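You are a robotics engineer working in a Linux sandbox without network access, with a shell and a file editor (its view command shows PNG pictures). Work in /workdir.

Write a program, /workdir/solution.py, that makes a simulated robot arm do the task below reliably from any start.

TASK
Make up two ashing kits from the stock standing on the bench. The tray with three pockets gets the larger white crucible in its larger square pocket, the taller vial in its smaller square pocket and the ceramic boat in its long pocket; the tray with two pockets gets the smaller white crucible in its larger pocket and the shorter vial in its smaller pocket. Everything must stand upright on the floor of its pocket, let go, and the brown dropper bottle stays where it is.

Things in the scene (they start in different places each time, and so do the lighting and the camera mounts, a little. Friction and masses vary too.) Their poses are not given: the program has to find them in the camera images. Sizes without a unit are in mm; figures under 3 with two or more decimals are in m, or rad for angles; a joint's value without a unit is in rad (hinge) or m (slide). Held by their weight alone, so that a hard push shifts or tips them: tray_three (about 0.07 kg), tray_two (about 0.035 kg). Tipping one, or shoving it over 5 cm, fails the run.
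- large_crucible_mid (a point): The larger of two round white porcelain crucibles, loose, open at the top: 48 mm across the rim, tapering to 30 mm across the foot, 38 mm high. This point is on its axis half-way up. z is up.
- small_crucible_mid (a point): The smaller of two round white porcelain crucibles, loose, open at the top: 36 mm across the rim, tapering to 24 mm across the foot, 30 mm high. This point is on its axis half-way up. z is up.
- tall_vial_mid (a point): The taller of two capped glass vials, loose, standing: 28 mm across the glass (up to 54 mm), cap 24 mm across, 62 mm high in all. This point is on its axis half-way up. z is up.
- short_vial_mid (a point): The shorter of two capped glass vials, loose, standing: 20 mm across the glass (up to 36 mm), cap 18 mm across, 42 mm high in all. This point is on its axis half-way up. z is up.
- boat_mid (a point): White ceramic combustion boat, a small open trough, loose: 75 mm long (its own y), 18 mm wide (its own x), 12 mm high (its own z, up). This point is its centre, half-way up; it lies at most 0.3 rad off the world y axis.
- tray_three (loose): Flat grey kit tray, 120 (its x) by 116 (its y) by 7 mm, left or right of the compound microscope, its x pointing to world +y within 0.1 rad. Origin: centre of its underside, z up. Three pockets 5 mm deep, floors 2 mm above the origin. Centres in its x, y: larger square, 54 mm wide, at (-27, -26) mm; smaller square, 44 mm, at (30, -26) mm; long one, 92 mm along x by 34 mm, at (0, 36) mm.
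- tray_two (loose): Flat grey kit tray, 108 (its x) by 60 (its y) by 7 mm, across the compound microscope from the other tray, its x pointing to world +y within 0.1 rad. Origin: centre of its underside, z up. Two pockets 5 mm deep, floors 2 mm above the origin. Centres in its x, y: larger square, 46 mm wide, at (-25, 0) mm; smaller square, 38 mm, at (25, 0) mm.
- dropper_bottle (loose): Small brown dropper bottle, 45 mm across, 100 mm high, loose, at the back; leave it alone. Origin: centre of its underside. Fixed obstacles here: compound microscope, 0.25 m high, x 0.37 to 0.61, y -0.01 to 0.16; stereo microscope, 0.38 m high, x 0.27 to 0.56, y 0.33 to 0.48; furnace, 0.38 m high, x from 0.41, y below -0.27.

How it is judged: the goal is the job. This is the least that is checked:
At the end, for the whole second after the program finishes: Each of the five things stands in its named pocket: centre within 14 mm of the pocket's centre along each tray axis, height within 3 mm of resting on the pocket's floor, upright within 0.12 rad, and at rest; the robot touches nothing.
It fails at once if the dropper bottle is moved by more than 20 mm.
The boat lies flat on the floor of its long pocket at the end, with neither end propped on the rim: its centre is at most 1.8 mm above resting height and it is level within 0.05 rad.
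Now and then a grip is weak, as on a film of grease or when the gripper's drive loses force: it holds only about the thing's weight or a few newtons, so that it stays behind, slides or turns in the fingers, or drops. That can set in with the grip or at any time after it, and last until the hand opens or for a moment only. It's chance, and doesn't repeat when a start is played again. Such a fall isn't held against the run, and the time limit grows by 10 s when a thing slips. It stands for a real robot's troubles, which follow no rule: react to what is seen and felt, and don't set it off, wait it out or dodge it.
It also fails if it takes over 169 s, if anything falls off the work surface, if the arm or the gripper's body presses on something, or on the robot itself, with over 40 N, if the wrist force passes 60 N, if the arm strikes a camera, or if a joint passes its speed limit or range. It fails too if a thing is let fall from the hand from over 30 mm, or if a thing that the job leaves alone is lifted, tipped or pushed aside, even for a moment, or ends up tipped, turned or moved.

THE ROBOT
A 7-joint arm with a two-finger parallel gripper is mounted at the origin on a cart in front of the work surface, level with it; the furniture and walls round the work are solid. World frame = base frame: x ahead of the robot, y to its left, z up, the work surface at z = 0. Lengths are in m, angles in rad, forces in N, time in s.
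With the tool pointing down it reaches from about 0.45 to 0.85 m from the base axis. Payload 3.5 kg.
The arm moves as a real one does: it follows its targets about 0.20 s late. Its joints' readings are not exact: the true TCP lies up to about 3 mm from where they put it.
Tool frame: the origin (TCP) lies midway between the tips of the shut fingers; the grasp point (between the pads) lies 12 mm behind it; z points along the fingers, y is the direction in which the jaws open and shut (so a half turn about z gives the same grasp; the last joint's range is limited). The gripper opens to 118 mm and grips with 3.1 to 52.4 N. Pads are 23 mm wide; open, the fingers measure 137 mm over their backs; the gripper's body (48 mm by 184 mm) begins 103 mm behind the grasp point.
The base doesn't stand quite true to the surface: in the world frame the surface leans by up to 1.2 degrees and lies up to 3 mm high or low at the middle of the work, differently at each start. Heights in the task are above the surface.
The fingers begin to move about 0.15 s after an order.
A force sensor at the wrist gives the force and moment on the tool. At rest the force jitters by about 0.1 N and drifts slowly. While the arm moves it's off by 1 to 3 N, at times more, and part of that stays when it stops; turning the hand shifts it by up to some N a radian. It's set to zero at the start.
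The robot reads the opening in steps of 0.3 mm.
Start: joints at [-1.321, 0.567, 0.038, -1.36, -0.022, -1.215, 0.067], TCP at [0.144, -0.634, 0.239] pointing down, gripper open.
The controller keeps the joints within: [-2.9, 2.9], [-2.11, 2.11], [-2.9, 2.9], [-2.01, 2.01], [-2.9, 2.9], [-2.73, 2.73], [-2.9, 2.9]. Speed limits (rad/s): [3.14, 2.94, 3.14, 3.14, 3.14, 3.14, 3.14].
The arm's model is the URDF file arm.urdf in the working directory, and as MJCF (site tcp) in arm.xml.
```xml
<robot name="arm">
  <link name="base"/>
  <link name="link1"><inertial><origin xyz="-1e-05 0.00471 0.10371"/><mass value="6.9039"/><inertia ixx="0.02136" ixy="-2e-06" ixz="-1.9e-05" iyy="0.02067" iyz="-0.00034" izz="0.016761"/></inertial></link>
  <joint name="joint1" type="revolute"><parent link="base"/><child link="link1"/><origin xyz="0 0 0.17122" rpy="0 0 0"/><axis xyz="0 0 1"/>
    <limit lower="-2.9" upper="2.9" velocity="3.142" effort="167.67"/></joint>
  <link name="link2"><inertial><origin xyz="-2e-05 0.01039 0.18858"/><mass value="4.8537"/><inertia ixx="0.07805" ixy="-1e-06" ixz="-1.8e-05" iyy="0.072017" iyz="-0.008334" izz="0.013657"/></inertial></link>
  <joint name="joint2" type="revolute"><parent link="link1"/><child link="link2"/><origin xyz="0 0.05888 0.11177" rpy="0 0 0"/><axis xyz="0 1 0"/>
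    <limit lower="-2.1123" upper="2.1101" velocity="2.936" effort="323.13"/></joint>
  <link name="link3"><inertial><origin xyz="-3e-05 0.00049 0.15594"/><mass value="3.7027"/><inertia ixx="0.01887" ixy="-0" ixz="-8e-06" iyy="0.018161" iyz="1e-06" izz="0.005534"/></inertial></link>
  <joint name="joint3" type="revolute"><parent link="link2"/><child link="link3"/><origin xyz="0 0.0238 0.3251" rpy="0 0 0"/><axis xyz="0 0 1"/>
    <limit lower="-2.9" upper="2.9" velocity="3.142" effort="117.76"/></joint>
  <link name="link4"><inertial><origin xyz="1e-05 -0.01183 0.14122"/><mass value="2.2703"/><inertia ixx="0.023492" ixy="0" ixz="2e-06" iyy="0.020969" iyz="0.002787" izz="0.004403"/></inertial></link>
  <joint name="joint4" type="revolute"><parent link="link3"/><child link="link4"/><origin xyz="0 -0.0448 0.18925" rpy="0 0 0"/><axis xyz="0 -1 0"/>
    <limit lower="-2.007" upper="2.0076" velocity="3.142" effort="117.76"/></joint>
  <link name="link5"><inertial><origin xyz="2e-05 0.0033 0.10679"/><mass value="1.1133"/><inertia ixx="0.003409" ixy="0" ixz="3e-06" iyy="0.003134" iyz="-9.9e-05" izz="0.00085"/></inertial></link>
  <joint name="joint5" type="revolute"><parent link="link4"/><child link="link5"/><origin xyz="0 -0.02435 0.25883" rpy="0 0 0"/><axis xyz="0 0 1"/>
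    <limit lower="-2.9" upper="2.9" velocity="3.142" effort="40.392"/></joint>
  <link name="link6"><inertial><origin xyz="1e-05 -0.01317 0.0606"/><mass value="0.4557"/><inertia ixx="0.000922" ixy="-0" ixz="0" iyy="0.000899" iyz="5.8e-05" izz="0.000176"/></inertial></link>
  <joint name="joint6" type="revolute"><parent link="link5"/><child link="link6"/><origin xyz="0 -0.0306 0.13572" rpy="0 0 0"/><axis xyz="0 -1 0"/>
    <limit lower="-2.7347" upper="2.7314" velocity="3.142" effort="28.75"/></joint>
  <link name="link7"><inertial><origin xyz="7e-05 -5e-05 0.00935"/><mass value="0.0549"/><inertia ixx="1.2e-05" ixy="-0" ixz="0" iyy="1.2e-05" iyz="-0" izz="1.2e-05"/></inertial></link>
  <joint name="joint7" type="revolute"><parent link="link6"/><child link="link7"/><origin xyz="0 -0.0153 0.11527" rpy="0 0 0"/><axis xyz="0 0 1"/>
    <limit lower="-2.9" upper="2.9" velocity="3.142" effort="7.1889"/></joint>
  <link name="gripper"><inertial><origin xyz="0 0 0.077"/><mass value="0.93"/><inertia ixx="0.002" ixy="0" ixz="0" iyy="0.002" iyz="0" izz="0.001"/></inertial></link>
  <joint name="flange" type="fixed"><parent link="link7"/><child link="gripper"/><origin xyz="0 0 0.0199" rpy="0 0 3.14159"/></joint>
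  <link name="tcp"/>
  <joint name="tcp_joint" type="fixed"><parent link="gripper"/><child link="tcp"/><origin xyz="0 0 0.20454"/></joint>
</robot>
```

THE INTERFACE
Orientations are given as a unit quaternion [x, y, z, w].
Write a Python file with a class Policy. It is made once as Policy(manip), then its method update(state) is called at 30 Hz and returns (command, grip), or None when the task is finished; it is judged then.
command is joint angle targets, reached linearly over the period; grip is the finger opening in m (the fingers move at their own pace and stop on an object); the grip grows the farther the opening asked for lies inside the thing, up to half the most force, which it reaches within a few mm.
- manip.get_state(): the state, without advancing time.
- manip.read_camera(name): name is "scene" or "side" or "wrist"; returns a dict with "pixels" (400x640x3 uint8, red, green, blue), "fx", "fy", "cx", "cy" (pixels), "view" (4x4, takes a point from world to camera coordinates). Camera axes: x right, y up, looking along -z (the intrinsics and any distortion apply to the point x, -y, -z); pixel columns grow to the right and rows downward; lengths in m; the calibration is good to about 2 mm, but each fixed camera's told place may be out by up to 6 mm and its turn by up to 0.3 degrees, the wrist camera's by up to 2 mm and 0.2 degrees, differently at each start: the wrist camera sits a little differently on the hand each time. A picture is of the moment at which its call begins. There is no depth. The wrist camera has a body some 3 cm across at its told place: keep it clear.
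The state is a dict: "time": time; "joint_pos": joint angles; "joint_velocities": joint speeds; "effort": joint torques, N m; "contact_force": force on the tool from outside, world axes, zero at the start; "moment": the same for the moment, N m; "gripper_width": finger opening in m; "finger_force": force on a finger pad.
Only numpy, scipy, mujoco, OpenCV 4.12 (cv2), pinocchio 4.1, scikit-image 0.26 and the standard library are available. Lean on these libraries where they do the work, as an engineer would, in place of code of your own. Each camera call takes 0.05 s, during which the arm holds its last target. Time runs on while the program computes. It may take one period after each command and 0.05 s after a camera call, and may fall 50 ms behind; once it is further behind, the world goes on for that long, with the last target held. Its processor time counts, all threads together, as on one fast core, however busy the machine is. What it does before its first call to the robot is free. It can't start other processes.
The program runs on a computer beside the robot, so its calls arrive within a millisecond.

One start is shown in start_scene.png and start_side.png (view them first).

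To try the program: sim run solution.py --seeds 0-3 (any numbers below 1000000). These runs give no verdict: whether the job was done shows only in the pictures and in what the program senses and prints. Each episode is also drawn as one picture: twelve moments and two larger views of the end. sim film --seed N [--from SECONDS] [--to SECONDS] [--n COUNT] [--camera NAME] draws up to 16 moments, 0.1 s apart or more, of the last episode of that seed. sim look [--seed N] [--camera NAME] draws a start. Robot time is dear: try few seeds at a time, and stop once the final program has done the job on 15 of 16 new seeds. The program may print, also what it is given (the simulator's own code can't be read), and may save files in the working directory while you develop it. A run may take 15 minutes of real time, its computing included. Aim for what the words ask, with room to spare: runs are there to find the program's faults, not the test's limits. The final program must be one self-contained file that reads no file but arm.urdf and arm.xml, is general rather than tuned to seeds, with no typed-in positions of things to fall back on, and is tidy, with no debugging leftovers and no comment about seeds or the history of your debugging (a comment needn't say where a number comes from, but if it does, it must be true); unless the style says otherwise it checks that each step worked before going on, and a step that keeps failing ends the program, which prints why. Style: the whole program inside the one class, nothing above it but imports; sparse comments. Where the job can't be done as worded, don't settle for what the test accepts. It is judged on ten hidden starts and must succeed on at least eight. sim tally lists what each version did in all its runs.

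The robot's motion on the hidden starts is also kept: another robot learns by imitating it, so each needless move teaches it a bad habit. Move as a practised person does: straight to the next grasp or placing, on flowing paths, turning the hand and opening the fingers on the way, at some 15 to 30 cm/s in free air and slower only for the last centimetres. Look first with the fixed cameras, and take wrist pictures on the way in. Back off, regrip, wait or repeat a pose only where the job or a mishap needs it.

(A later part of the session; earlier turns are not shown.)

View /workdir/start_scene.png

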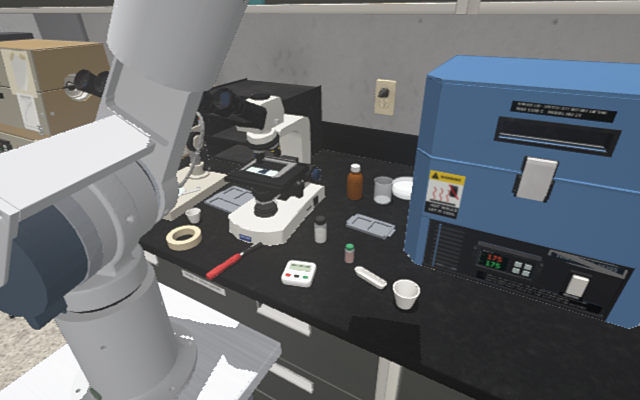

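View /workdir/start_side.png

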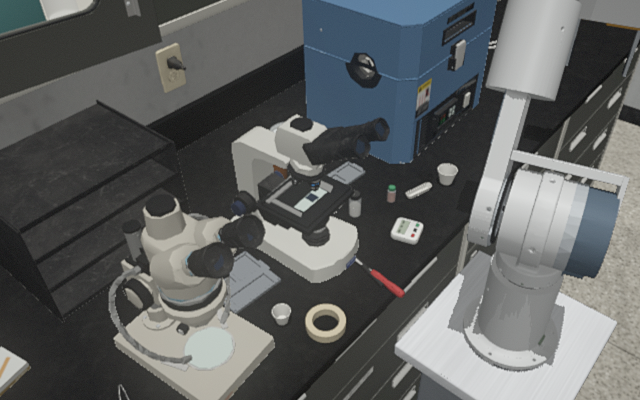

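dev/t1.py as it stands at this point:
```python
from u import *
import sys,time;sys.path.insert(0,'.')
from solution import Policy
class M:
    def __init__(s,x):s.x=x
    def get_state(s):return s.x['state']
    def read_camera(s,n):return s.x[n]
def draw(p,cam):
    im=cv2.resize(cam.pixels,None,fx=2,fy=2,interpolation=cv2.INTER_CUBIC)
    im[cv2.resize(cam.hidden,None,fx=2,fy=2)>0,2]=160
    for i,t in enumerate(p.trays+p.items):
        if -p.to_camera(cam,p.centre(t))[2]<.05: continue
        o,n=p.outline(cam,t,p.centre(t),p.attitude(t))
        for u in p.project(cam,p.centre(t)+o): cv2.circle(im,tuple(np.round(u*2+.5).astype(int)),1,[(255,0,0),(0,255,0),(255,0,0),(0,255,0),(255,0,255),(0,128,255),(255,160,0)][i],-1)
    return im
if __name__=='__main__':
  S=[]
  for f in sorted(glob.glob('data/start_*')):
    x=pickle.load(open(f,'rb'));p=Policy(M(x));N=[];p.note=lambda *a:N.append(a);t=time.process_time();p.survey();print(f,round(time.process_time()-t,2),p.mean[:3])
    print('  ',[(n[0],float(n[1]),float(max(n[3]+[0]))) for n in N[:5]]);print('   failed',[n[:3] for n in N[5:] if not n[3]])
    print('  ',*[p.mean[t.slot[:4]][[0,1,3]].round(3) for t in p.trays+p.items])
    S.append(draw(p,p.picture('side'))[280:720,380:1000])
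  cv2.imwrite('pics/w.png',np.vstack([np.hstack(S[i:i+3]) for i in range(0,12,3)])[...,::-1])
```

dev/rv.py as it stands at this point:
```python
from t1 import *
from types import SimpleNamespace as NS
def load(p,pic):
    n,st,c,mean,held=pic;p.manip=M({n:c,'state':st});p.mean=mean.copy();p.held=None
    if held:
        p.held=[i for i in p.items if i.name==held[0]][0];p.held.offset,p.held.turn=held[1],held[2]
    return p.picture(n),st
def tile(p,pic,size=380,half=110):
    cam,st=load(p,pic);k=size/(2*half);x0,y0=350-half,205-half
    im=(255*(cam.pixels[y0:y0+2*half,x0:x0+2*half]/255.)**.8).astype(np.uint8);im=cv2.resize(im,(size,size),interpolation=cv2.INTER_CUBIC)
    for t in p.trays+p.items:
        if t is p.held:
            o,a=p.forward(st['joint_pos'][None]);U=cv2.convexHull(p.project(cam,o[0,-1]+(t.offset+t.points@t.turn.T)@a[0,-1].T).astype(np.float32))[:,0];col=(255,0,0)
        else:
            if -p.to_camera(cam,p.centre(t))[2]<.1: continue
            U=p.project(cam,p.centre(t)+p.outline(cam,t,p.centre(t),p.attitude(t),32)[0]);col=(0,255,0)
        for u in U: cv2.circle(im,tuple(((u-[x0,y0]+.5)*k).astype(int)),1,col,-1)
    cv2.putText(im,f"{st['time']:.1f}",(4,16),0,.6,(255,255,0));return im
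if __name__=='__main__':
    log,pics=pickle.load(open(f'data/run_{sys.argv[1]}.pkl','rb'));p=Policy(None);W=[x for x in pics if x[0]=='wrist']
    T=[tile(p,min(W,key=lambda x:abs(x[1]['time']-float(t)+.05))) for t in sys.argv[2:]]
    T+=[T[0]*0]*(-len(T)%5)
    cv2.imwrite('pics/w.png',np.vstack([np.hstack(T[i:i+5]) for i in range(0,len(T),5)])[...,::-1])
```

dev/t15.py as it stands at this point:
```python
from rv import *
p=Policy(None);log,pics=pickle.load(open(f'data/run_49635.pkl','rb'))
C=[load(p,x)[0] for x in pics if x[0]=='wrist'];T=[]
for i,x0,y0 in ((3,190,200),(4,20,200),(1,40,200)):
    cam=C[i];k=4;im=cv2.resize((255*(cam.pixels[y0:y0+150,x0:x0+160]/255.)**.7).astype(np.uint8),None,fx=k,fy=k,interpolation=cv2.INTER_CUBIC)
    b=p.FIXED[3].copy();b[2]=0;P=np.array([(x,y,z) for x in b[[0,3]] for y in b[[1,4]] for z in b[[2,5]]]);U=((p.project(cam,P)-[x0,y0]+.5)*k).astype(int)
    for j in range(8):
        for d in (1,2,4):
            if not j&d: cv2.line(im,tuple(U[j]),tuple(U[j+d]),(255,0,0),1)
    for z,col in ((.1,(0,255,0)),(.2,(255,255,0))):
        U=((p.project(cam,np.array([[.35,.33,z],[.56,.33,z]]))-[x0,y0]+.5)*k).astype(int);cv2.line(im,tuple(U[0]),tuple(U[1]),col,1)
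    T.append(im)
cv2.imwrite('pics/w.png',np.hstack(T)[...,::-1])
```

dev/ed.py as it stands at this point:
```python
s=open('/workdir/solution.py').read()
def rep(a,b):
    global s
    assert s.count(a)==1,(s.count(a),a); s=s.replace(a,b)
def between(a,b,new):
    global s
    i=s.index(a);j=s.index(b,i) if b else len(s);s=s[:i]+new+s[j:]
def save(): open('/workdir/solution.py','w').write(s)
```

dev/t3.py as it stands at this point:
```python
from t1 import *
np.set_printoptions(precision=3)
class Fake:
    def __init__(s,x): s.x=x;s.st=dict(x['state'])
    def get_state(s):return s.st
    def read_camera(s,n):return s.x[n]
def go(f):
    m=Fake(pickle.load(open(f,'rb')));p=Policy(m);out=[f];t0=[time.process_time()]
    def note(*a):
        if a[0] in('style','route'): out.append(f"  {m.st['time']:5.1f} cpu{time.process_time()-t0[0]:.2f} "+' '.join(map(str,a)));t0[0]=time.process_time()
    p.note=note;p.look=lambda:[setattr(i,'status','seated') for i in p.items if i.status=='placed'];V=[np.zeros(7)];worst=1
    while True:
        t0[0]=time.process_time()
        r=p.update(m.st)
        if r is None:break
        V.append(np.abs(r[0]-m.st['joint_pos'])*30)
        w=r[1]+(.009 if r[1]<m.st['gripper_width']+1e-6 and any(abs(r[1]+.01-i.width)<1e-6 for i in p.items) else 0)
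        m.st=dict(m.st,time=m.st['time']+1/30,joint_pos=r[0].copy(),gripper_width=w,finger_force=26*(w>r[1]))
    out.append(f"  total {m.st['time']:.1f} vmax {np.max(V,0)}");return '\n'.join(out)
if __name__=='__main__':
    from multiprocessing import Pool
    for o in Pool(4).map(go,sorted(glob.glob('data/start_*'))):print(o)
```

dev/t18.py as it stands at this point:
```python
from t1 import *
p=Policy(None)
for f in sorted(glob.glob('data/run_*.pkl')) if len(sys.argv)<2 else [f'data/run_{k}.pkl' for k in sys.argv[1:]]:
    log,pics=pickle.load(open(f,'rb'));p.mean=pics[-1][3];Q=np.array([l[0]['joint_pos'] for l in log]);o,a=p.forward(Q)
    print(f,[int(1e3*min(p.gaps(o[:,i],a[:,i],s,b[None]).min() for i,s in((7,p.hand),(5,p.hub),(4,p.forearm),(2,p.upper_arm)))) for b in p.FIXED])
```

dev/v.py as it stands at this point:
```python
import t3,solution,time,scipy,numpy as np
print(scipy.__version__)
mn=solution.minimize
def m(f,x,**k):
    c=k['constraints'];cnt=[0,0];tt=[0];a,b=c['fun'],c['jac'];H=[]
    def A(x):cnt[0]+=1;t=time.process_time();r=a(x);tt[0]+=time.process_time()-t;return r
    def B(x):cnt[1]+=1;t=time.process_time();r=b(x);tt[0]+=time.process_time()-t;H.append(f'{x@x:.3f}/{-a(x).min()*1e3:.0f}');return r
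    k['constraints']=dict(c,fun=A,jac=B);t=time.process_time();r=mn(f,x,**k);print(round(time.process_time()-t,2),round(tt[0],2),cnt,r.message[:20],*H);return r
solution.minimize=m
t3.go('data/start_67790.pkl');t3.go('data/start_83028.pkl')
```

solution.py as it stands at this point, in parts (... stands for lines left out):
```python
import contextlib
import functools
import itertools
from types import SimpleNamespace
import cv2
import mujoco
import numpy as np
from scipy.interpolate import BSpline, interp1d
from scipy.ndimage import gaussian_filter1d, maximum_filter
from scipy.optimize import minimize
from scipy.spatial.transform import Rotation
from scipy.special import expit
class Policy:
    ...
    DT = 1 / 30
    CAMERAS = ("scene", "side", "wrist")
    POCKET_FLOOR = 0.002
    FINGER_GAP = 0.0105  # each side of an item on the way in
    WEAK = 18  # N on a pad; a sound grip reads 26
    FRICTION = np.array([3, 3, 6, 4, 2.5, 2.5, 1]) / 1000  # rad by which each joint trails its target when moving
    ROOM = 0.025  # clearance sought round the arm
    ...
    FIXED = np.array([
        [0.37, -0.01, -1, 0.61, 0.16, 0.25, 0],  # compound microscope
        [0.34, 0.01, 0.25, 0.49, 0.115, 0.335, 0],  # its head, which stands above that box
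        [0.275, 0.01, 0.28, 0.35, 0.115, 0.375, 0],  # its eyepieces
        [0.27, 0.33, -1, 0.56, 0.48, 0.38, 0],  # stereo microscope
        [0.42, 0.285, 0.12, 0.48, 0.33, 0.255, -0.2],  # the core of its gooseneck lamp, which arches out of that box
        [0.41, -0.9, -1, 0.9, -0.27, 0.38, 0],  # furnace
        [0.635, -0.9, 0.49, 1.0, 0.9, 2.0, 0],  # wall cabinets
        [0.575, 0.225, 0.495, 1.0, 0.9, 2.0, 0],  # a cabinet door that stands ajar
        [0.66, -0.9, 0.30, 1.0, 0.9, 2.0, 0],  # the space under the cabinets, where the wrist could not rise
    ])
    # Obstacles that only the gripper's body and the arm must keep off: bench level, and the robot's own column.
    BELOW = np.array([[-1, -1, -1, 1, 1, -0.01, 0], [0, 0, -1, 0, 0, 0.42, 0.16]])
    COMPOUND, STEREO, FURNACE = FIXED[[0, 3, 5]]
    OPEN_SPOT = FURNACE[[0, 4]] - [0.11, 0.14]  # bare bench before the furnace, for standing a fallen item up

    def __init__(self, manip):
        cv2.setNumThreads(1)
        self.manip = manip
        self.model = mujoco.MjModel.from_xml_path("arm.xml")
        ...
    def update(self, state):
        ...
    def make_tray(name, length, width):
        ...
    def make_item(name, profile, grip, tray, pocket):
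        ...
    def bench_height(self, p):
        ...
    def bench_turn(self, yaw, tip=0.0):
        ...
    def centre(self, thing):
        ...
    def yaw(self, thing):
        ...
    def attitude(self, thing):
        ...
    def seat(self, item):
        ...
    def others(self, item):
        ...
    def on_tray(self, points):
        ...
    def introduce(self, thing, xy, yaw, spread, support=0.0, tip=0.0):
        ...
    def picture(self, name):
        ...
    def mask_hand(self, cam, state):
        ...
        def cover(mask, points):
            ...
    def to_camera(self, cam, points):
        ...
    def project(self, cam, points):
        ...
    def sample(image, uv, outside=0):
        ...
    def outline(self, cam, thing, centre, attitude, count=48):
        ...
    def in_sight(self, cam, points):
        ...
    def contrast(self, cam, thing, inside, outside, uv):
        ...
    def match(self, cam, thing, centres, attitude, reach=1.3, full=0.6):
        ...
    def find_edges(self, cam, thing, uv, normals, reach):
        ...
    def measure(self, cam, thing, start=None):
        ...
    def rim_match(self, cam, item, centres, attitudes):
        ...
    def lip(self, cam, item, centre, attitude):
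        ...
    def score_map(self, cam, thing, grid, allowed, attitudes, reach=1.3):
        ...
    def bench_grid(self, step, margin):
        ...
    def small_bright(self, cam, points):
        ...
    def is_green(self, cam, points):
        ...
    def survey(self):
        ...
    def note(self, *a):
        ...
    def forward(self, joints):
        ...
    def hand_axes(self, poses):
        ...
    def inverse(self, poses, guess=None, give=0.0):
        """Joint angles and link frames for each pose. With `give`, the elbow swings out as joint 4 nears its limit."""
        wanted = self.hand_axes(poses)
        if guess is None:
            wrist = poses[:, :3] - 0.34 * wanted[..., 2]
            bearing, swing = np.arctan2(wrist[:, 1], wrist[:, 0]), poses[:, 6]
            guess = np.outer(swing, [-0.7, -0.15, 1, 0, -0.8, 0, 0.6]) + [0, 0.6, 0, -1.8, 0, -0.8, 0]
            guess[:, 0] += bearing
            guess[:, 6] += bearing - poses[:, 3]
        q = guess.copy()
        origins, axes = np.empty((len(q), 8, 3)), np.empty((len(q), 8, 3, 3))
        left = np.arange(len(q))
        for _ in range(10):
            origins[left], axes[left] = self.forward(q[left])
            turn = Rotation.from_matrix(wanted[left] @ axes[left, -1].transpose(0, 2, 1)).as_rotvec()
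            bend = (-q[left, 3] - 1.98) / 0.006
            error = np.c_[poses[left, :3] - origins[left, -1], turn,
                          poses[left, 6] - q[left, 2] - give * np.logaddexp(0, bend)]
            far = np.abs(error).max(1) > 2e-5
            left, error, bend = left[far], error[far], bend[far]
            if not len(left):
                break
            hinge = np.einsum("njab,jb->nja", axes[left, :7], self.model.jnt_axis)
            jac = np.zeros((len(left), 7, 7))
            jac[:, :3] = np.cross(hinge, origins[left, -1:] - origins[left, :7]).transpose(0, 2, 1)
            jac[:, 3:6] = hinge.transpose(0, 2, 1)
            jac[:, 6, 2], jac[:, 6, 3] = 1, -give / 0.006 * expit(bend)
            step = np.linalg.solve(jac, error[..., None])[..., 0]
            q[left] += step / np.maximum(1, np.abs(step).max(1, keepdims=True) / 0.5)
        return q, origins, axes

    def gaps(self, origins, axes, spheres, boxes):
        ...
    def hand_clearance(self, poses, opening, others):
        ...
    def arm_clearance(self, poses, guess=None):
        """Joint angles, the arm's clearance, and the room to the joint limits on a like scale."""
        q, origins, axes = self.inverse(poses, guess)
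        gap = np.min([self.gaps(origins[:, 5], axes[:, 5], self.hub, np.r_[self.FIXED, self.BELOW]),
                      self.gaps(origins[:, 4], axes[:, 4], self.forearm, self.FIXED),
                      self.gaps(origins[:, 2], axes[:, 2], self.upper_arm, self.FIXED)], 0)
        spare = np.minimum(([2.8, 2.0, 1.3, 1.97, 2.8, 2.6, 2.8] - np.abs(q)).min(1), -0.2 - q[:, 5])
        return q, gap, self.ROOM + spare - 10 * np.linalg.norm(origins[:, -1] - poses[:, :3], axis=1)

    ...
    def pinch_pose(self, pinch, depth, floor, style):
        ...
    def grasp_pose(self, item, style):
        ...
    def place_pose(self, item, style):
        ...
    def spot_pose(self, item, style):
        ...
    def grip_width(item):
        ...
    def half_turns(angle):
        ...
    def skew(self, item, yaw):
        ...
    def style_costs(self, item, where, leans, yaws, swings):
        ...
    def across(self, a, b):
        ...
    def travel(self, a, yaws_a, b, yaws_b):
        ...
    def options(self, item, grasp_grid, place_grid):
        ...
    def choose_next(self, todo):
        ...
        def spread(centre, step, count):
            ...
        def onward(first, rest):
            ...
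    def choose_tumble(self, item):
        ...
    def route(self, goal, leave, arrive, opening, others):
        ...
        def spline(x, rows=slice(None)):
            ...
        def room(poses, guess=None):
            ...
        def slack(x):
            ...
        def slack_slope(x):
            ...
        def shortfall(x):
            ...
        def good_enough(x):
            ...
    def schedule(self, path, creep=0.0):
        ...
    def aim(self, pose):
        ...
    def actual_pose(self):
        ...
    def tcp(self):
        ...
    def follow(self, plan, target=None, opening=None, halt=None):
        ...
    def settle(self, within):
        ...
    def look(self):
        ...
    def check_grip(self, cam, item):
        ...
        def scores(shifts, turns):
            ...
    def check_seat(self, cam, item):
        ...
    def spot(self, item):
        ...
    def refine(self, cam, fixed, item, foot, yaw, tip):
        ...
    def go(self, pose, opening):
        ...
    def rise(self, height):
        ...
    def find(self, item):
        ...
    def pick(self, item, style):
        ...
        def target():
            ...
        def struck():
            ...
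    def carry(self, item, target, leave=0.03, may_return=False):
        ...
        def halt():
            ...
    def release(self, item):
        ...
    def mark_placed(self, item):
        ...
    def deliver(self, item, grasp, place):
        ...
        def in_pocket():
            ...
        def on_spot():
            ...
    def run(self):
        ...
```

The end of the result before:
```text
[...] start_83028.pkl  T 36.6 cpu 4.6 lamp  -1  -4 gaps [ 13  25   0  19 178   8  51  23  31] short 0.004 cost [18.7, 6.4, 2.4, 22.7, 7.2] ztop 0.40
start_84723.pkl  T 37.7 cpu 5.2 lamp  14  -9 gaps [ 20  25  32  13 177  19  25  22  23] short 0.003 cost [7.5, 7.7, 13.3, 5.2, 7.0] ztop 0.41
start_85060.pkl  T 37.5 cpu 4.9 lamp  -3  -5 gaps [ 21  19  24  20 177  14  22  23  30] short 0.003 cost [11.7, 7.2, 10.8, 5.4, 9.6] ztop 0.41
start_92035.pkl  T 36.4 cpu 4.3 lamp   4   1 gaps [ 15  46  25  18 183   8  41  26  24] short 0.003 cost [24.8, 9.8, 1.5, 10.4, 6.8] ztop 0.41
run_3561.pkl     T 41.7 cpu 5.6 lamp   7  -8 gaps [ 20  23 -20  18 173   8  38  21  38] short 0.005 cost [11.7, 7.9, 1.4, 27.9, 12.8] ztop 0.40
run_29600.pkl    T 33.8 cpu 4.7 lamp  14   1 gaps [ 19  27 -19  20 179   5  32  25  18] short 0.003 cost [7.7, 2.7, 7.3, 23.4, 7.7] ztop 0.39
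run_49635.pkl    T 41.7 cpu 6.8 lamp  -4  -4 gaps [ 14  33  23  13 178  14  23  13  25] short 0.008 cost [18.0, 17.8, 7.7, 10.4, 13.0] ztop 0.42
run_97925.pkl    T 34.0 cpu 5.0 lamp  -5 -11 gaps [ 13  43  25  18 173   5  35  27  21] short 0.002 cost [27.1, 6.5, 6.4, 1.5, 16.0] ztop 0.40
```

```bash
cd /workdir && export OMP_NUM_THREADS=1; sed -i '/gooseneck/d; s/FIXED\[\[0, 3, 5\]\]/FIXED[[0, 3, 4]]/' solution.py; cat > dev/t18.py <<'E'
from t1 import *
np.set_printoptions(precision=3,suppress=True)
p=Policy(None)
for f in sorted(glob.glob('data/run_*.pkl')) if len(sys.argv)<2 else [f'data/run_{k}.pkl' for k in sys.argv[1:]]:
    log,pics=pickle.load(open(f,'rb'));p.mean=pics[-1][3];Q=np.array([l[0]['joint_pos'] for l in log]);o,a=p.forward(Q);R=[]
    for j,b in enumerate(p.FIXED):
        for n,i,s in(('hand',7,p.hand),('hub',5,p.hub),('fore',4,p.forearm),('upper',2,p.upper_arm)):
            g=p.gaps(o[:,i],a[:,i],s,b[None]);k=g.argmin()
            if g[k]<.011: R.append(f'   box{j} {n} {g[k]*1e3:.0f} t {log[k][0]["time"]:.1f} tcp {o[k,-1]} q {Q[k]}')
    print(f,*R,sep='\n')
E
python3 dev/t18.py 29600 3561 97925 55990 80142; grep -E 'style|route' data/run_29600.txt
```

```text
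data/run_29600.pkl
   box2 upper -20 t 19.9 tcp [ 0.361 -0.242  0.015] q [-0.157  1.101 -1.076 -1.979  1.433 -1.228 -2.623]
   box4 hand 1 t 18.9 tcp [ 0.365 -0.241  0.044] q [-0.157  0.987 -1.028 -1.968  1.33  -1.164 -2.551]
data/run_3561.pkl
   box2 upper -20 t 34.6 tcp [ 0.361 -0.241  0.01 ] q [ 0.191  1.172 -1.161 -1.979  1.335 -0.938  0.056]
   box4 hand 6 t 34.8 tcp [ 0.359 -0.241  0.013] q [ 0.191  1.161 -1.156 -1.979  1.316 -0.93   0.071]
   box6 hub 7 t 11.2 tcp [0.502 0.263 0.139] q [ 0.701  0.649 -0.528 -1.674  0.75  -0.968 -1.86 ]
data/run_97925.pkl
   box4 hand 2 t 28.1 tcp [ 0.369 -0.252  0.031] q [-0.028  0.794 -0.7   -1.972  0.775 -0.628 -2.783]
   box7 hand 2 t 31.1 tcp [ 0.561 -0.183  0.104] q [-0.326  0.583  0.14  -1.734 -0.174 -0.838 -1.502]
data/run_55990.pkl
   box4 hand 10 t 24.4 tcp [ 0.37  -0.242  0.017] q [ 0.343  1.137 -1.068 -1.969  1.091 -0.685  0.598]
data/run_80142.pkl
   box0 hand 10 t 16.8 tcp [0.494 0.213 0.047] q [ 0.221  0.577  0.284 -1.953 -0.151 -0.614 -0.9  ]
   box3 hub 3 t 21.9 tcp [0.351 0.247 0.036] q [ 1.089  0.974 -0.95  -1.881  1.099 -1.091 -2.315]
  0.49 style large crucible [ 0.3142 -0.26    0.     -0.57  ] [-1.0966 -0.26    0.     -0.49  ] 7.7
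  0.49 route 0 0.238 -0.004 [0.0317 0.0288 0.0363] [0.1537 0.0288]
  3.31 route 0 0.118 0.001 [0.0247 0.0281 0.0245] [0.0281 0.0423]
  7.17 style boat [-1.8016 -0.108   0.     -0.79  ] [-1.6092 -0.108   0.     -0.49  ] 2.7
  7.17 route 0 0.086 -0.004 [0.0288 0.0526 0.0309] [0.0288 0.0303]
  9.43 route 0 0.073 -0.005 [0.0304 0.0493 0.0309] [0.0304 0.0422]
 11.66 style tall vial [-1.5708 -0.044   0.     -1.11  ] [ 0.7883 -0.044   0.     -0.36  ] 7.3
 11.66 route 0 0.104 -0.002 [0.0204 0.0498 0.0864] [0.0204 0.0379]
 13.81 route 0 0.092 -0.0 [0.0252 0.0228 0.0737] [0.0344 0.0228]
 16.57 style short vial [ 0.6283 -0.303   0.     -0.95  ] [ 1.7308 -0.303   0.     -0.49  ] 22.9
 16.67 route 0 0.158 0.001 [0.0055 0.0143 0.0205] [0.0246 0.0055]
 19.82 route 0.42 0.399 0.002 [0.0049 0.0141 0.0159] [0.0049 0.0219]
 24.92 style small crucible [ 1.725 -0.173  0.    -0.95 ] [ 1.5708 -0.108   0.     -0.49  ] 7.8
 24.92 route 0 0.095 0.002 [0.023  0.0217 0.0376] [0.0234 0.0226]
 27.13 route 0 0.086 0.001 [0.0223 0.0212 0.0361] [0.0227 0.0212]
```

```bash
cd /workdir && export OMP_NUM_THREADS=1; cat > dev/t15.py <<'E'
from rv import *
p=Policy(None);log,pics=pickle.load(open(f'data/run_49635.pkl','rb'))
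C=[load(p,x)[0] for x in pics if x[0]=='wrist'];T=[]
log2,pics2=pickle.load(open(f'data/run_29600.pkl','rb'));W=[x for x in pics2 if x[0]=='wrist']
for src,x0,y0 in ((0,290,150),(4,400,170),(pics2[0],370,40),(min(W,key=lambda x:abs(x[1]['time']-21.3)),None,0)):
    if isinstance(src,int): cam=C[src];p.mean=pics[-1][3]
    else: cam=load(p,src)[0];p.mean=pics2[-1][3]
    if x0 is None: x0,y0=np.clip(p.project(cam,np.array([.42,-.28,.1])).astype(int)-110,0,[420,180])
    k=4;im=cv2.resize((255*(cam.pixels[y0:y0+220,x0:x0+220]/255.)**.7).astype(np.uint8),None,fx=k,fy=k,interpolation=cv2.INTER_CUBIC)
    for r,col in ((0,(255,0,0)),(.05,(255,255,0))):
      for z in (0,.19,.38):
        a=np.linspace(0,np.pi/2,8);P=np.r_[[[.6,-.27]],np.c_[.41+r-r*np.sin(a),-.27-r+r*np.cos(a)],[[.41,-.5]]];P=np.c_[P-p.mean[1:3]*z,np.full(10,z)];P[:,2]+=p.bench_height(P)
        cv2.polylines(im,[((p.project(cam,P)-[x0,y0]+.5)*k).astype(np.int32)],False,col,1)
    T.append(im)
cv2.imwrite('pics/w.png',np.vstack([np.hstack(T[:2]),np.hstack(T[2:])])[...,::-1])
E
python3 dev/t15.py
```

View /workdir/pics/w.png

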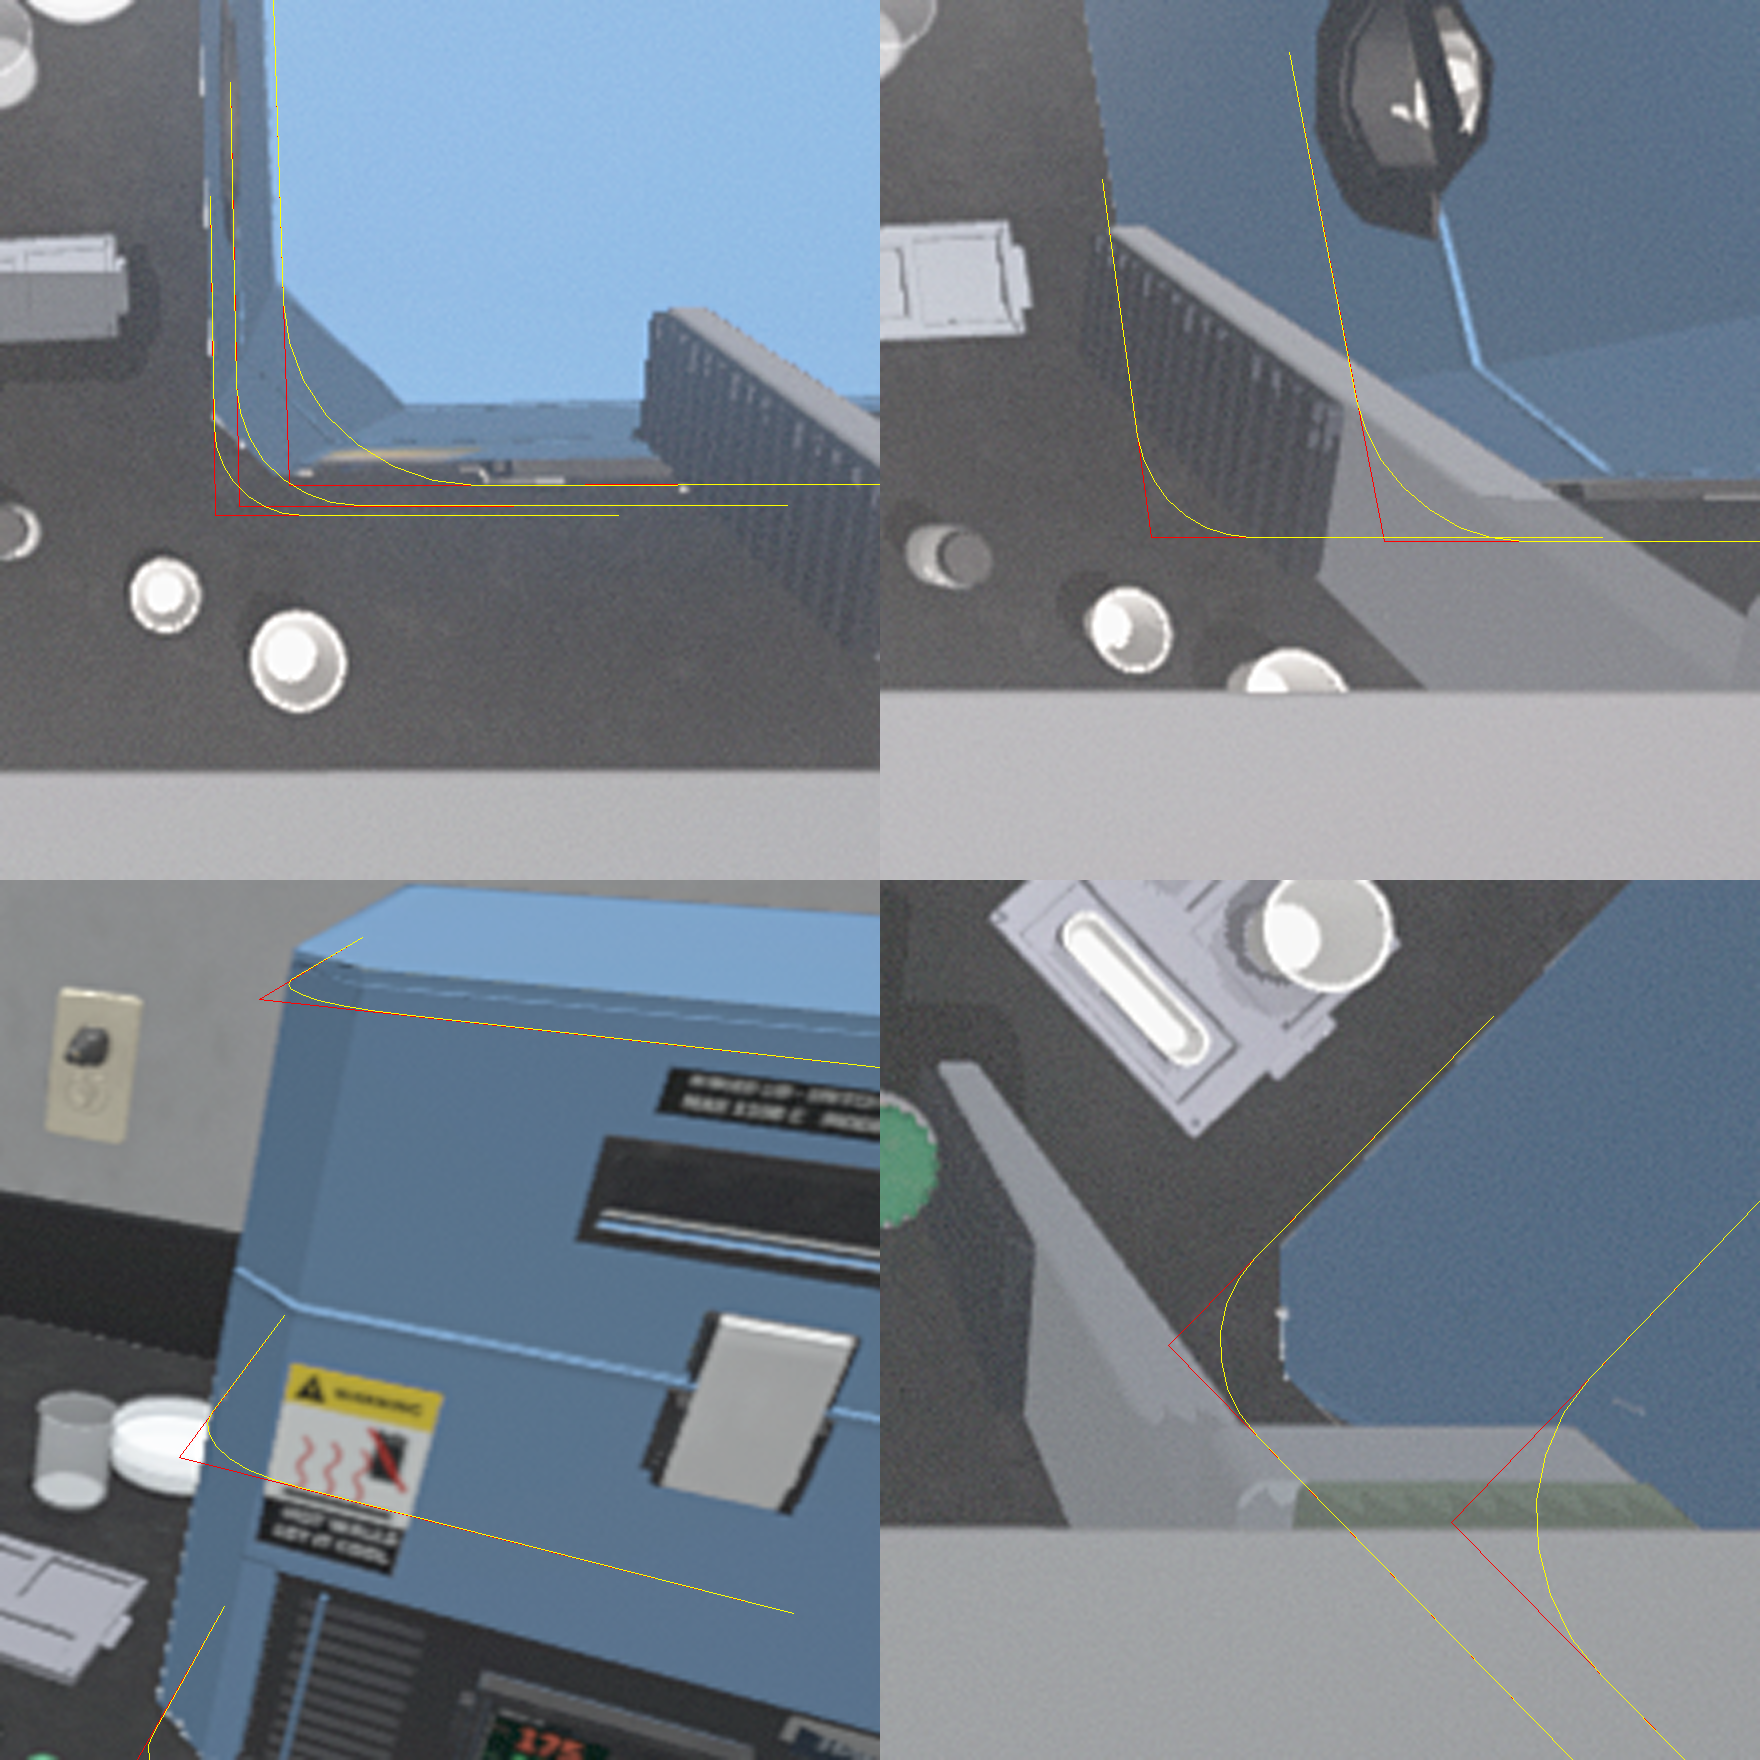

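```bash
cd /workdir && export OMP_NUM_THREADS=1; cat > dev/e1.py <<'E'
from ed import *
rep("(-q[left, 3] - 1.98) / 0.006","(-q[left, 3] - 1.993) / 0.002")
rep("-give / 0.006 *","-give / 0.002 *")
rep("give=0.2)","give=0.08)")
rep("1.3, 1.97, 2.8","1.3, 1.978, 2.8")
save()
E
python3 dev/e1.py; cat > dev/t19.py <<'E'
from t3 import *
import io,contextlib
X=pickle.load(open('data/start_67790.pkl','rb'))
SL=np.array([(.339,-.314),(.370,-.237),(.404,-.162),(.428,-.070),(.357,.252)])
def go(seed):
    rng=np.random.default_rng(seed);m=Fake(X);p=Policy(m);Q=[];N=[];p.note=lambda *a:N.append(a);p.look=lambda:[setattr(i,'status','seated') for i in p.items if i.status=='placed'];t0=time.process_time()
    def survey():
        p.mean[:3]=rng.uniform(-1,1,3)*[.003,.015,.015]
        for t,c in zip(p.trays,rng.permutation([(.538,-.155),(.497,.256)])):p.introduce(t,c+rng.uniform(-1,1,2)*[.018,.012],np.pi/2+rng.uniform(-.1,.1),.001)
        for t,c in zip(p.items,rng.permutation(SL)):p.introduce(t,c+rng.uniform(-1,1,2)*.012,rng.uniform(-.3,.3),.001)
    p.survey=survey;b=io.StringIO();E=[0]
    with contextlib.redirect_stdout(b):
      while (r:=p.update(m.st)) is not None:
        Q.append(p.joints);w=r[1]+(.009 if r[1]<m.st['gripper_width']+1e-6 and any(abs(r[1]+.01-i.width)<1e-6 for i in p.items) else 0)
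        m.st=dict(m.st,time=m.st['time']+1/30,joint_pos=p.joints.copy(),gripper_width=w,finger_force=26*(w>r[1]))
    if not Q: return f'{seed} {b.getvalue()}'
    Q=np.array(Q);Q=(Q[2:]+Q[1:-1]+Q[:-2])/3;o,a=p.forward(Q)
    gap=[min(p.gaps(o[:,i],a[:,i],s,b[None]).min() for i,s in((7,p.hand),(5,p.hub),(4,p.forearm),(2,p.upper_arm))) for b in p.FIXED]
    return f"{seed:3d} T {m.st['time']:.1f} q4 {-Q[:,3].min():.3f} gaps {np.round(np.array(gap)*1e3).astype(int)} short {max(n[3] for n in N if n[0]=='route')} cost {max(float(n[-1]) for n in N if n[0]=='style')} "+(b.getvalue().strip()+str([(i.name,p.centre(i)[:2],round(p.yaw(i),2)) for i in p.items if i.name in b.getvalue()]) if 'Stop' in b.getvalue() else '')
if __name__=='__main__':
    from multiprocessing import Pool
    for o in Pool(4).map(go,range(int(sys.argv[1]),int(sys.argv[2]))):print(o)
E
time python3 dev/t19.py 0 80
```

```text
  0 T 38.7 q4 1.984 gaps [19 24 20 20 14 25 20 24] short 0.005 cost 15.1 
  1 T 37.0 q4 1.985 gaps [22 33 53 16  6 25 22 30] short 0.006 cost 19.5 
  2 T 33.6 q4 1.982 gaps [17 15 21 17 14 52 21 24] short 0.005 cost 15.7 
  3 T 41.1 q4 1.992 gaps [16 27 32 20  1 25 24 30] short 0.003 cost 32.6 
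  4 T 36.7 q4 1.983 gaps [15 24 35 18 15 25 21 32] short 0.005 cost 26.2 
  5 T 36.8 q4 1.986 gaps [20 23 45 18 17 55 24 41] short 0.003 cost 10.3 
  6 T 38.8 q4 1.988 gaps [20  4 27 23 10 39 28 24] short 0.004 cost 41.9 
  7 T 38.5 q4 1.978 gaps [19 22 36 13 15 35 20 29] short 0.004 cost 16.3 
  8 T 42.6 q4 1.984 gaps [20 24 40 17 13 25 14 30] short 0.004 cost 15.8 
  9 T 37.8 q4 1.991 gaps [14 30 26 17  8 59 21 30] short 0.004 cost 23.8 
 10 T 38.2 q4 1.984 gaps [20 23 30 18 21 25 15 27] short 0.004 cost 17.1 
 11 T 34.0 q4 1.988 gaps [20 36 32 11 10 40 25 25] short 0.003 cost 32.2 
 12 T 34.7 q4 1.980 gaps [18  2 34 17  6 25 29 26] short 0.003 cost 54.3 
 13 T 36.4 q4 1.982 gaps [10 28 37  5 17 42 21 35] short 0.002 cost 17.3 
 14 T 33.1 q4 1.983 gaps [19 11 32 16 11 62 25 26] short 0.003 cost 18.9 
 15 T 40.8 q4 1.988 gaps [21 22 21 20 10 25 20 29] short 0.006 cost 14.1 
16 Stopped: there is no room for the hand to move the boat

 17 T 41.8 q4 1.990 gaps [13 14 14 18  9 23 23 41] short 0.003 cost 19.7 
 18 T 37.0 q4 1.994 gaps [ 1 19 20 19  1 27 22 30] short 0.006 cost 47.8 
 19 T 37.8 q4 1.990 gaps [15 18 30 14  8 25 23 22] short 0.003 cost 21.6 
 20 T 34.9 q4 1.987 gaps [18 38 40 15 15 48 18 32] short 0.003 cost 10.4 
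 21 T 38.4 q4 1.991 gaps [16 18 26 17  8 55 22 47] short 0.004 cost 23.8 
22 Stopped: there is no room for the hand to move the boat

 23 T 37.1 q4 1.991 gaps [21 45 29 19  8 42 26 27] short 0.003 cost 20.9 
 24 T 37.5 q4 1.987 gaps [16 15 21 16 16 50 26 28] short 0.003 cost 15.8 
 25 T 37.5 q4 1.982 gaps [21 43 24 23 12 22 27 28] short 0.003 cost 13.3 
 26 T 38.6 q4 1.986 gaps [18 30 27 16  8 43 20 23] short 0.003 cost 29.2 
 27 T 37.7 q4 1.987 gaps [18 21 48  9  9 26 22 18] short 0.004 cost 14.6 
 28 T 33.3 q4 1.989 gaps [17 18 14 17 13 25 20 27] short 0.004 cost 13.1 
 29 T 35.0 q4 1.986 gaps [15 29 20 14 20 50 32 24] short 0.003 cost 13.5 
 30 T 37.5 q4 1.984 gaps [18 27 39 11 12 44 22 30] short 0.004 cost 19.4 
 31 T 38.4 q4 1.987 gaps [20 36 13 17 13 25 26 25] short 0.004 cost 16.5 
 32 T 37.2 q4 1.987 gaps [20 42 50 20 19 23 25 24] short 0.004 cost 13.1 
 33 T 42.4 q4 1.986 gaps [16 23 31 22 13 28 23 35] short 0.006 cost 17.0 
 34 T 37.4 q4 1.990 gaps [20 26 12 13 11 21 20 27] short 0.016 cost 18.3 
35 Stopped: there is no room for the hand to move the boat

36 Stopped: there is no room for the hand to move the boat

 37 T 34.2 q4 1.994 gaps [14 -2 18 18  0 44 45 25] short 0.004 cost 43.6 
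 38 T 40.4 q4 1.985 gaps [11 45 33 22 10 23 20 25] short 0.004 cost 28.2 
 39 T 36.7 q4 1.989 gaps [20 26 32 19  8 34 30 21] short 0.004 cost 21.5 
 40 T 32.5 q4 1.986 gaps [18 43 38 19  6 44 30 28] short 0.003 cost 12.8 
 41 T 34.2 q4 1.990 gaps [17 45 41 18 12 44 26 23] short 0.002 cost 12.7 
 42 T 38.3 q4 1.989 gaps [12 27 17 22 11 40 25 26] short 0.004 cost 24.6 
 43 T 37.3 q4 1.984 gaps [14 31 40 19 14 47 25 29] short 0.003 cost 14.5 
 44 T 42.5 q4 1.992 gaps [12 25  8 15 12 43 21 30] short 0.004 cost 29.3 
45 Stopped: there is no room for the hand to move the boat

 46 T 38.4 q4 1.989 gaps [15 10 30 19  6 25 29 25] short 0.005 cost 26.4 
 47 T 41.7 q4 1.987 gaps [14 21 22 18  5 40 21 27] short 0.004 cost 23.8 
 48 T 41.4 q4 1.986 gaps [14 23 48 17 17 23 22 33] short 0.004 cost 18.1 
 49 T 38.3 q4 1.981 gaps [19 22 42 16 12 26 19 32] short 0.003 cost 12.5 
 50 T 42.3 q4 1.988 gaps [ 2 15 29 16  7 43 17 32] short 0.003 cost 48.4 
 51 T 36.1 q4 1.989 gaps [15 33 36 14  9 26 20 29] short 0.004 cost 18.4 
 52 T 33.4 q4 1.987 gaps [20 16 17 16 16 63 35 24] short 0.003 cost 12.5 
 53 T 36.8 q4 1.978 gaps [21 22 25 17 18 35 24 26] short 0.003 cost 14.2 
 54 T 37.4 q4 1.980 gaps [17 24 40 18 15 49 20 34] short 0.003 cost 16.3 
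55 Stopped: there is no room for the hand to move the boat

 56 T 36.3 q4 1.985 gaps [13 43 34 20 16 51 24 22] short 0.003 cost 22.8 
 57 T 37.5 q4 1.986 gaps [20 28 41 20 10 23 25 26] short 0.003 cost 12.2 
 58 T 34.0 q4 1.992 gaps [16 18 10  0 13 37 27 22] short 0.004 cost 18.8 
 59 T 33.9 q4 1.991 gaps [21 31 35 21  6 24 23 23] short 0.003 cost 12.9 
 60 T 34.4 q4 1.983 gaps [18 40 57 20 19 24 22 23] short 0.003 cost 12.1 
 61 T 38.1 q4 1.991 gaps [18 15 28 13 11 25 24 22] short 0.003 cost 19.1 
 62 T 38.1 q4 1.988 gaps [15 13 15 16 12 24 14 21] short 0.006 cost 14.6 
 63 T 41.0 q4 1.993 gaps [16 46 -4 17  6 28 24 31] short 0.005 cost 31.7 
 64 T 37.6 q4 1.992 gaps [13 30 34  3  4 25 21 23] short 0.005 cost 52.3 
 65 T 41.0 q4 1.984 gaps [17 22 41 17  9 39 21 33] short 0.003 cost 24.3 
 66 T 41.6 q4 1.989 gaps [17 27 33 18 10 47 21 36] short 0.004 cost 19.6 
 67 T 33.7 q4 1.979 gaps [16 28 48 17 21 65 25 23] short 0.002 cost 10.5 
 68 T 36.9 q4 1.987 gaps [14 31 50 19 19 22 24 23] short 0.004 cost 14.1 
 69 T 36.8 q4 1.987 gaps [20 27 29 21 15 40 40 22] short 0.005 cost 15.8 
 70 T 37.7 q4 1.986 gaps [12 11 20 18 13 59 28 22] short 0.003 cost 17.4 
 71 T 36.5 q4 1.987 gaps [18 44 37 22 14 57 25 37] short 0.005 cost 12.4 
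 72 T 38.2 q4 1.984 gaps [20  8 41 23  8 25 26 26] short 0.003 cost 36.6 
 73 T 37.4 q4 1.983 gaps [20 28 21 18 19 57 30 25] short 0.003 cost 13.2 
 74 T 34.0 q4 1.990 gaps [20 14 30 11  7 55 14 23] short 0.002 cost 19.3 
 75 T 36.8 q4 1.979 gaps [19 46 42 18 21 47 21 28] short 0.005 cost 14.1 
 76 T 37.5 q4 1.988 gaps [18 38 39 18 12 39 19 32] short 0.003 cost 13.1 
77 Stopped: there is no room for the hand to move the boat

 78 T 34.8 q4 1.979 gaps [17 30 26 16 18 45 18 23] short 0.003 cost 14.6 
 79 T 37.0 q4 1.986 gaps [17 36 25 19 16 37 25 32] short 0.004 cost 13.9 

real	1m30.209s
user	5m41.321s
sys	0m0.634s
```

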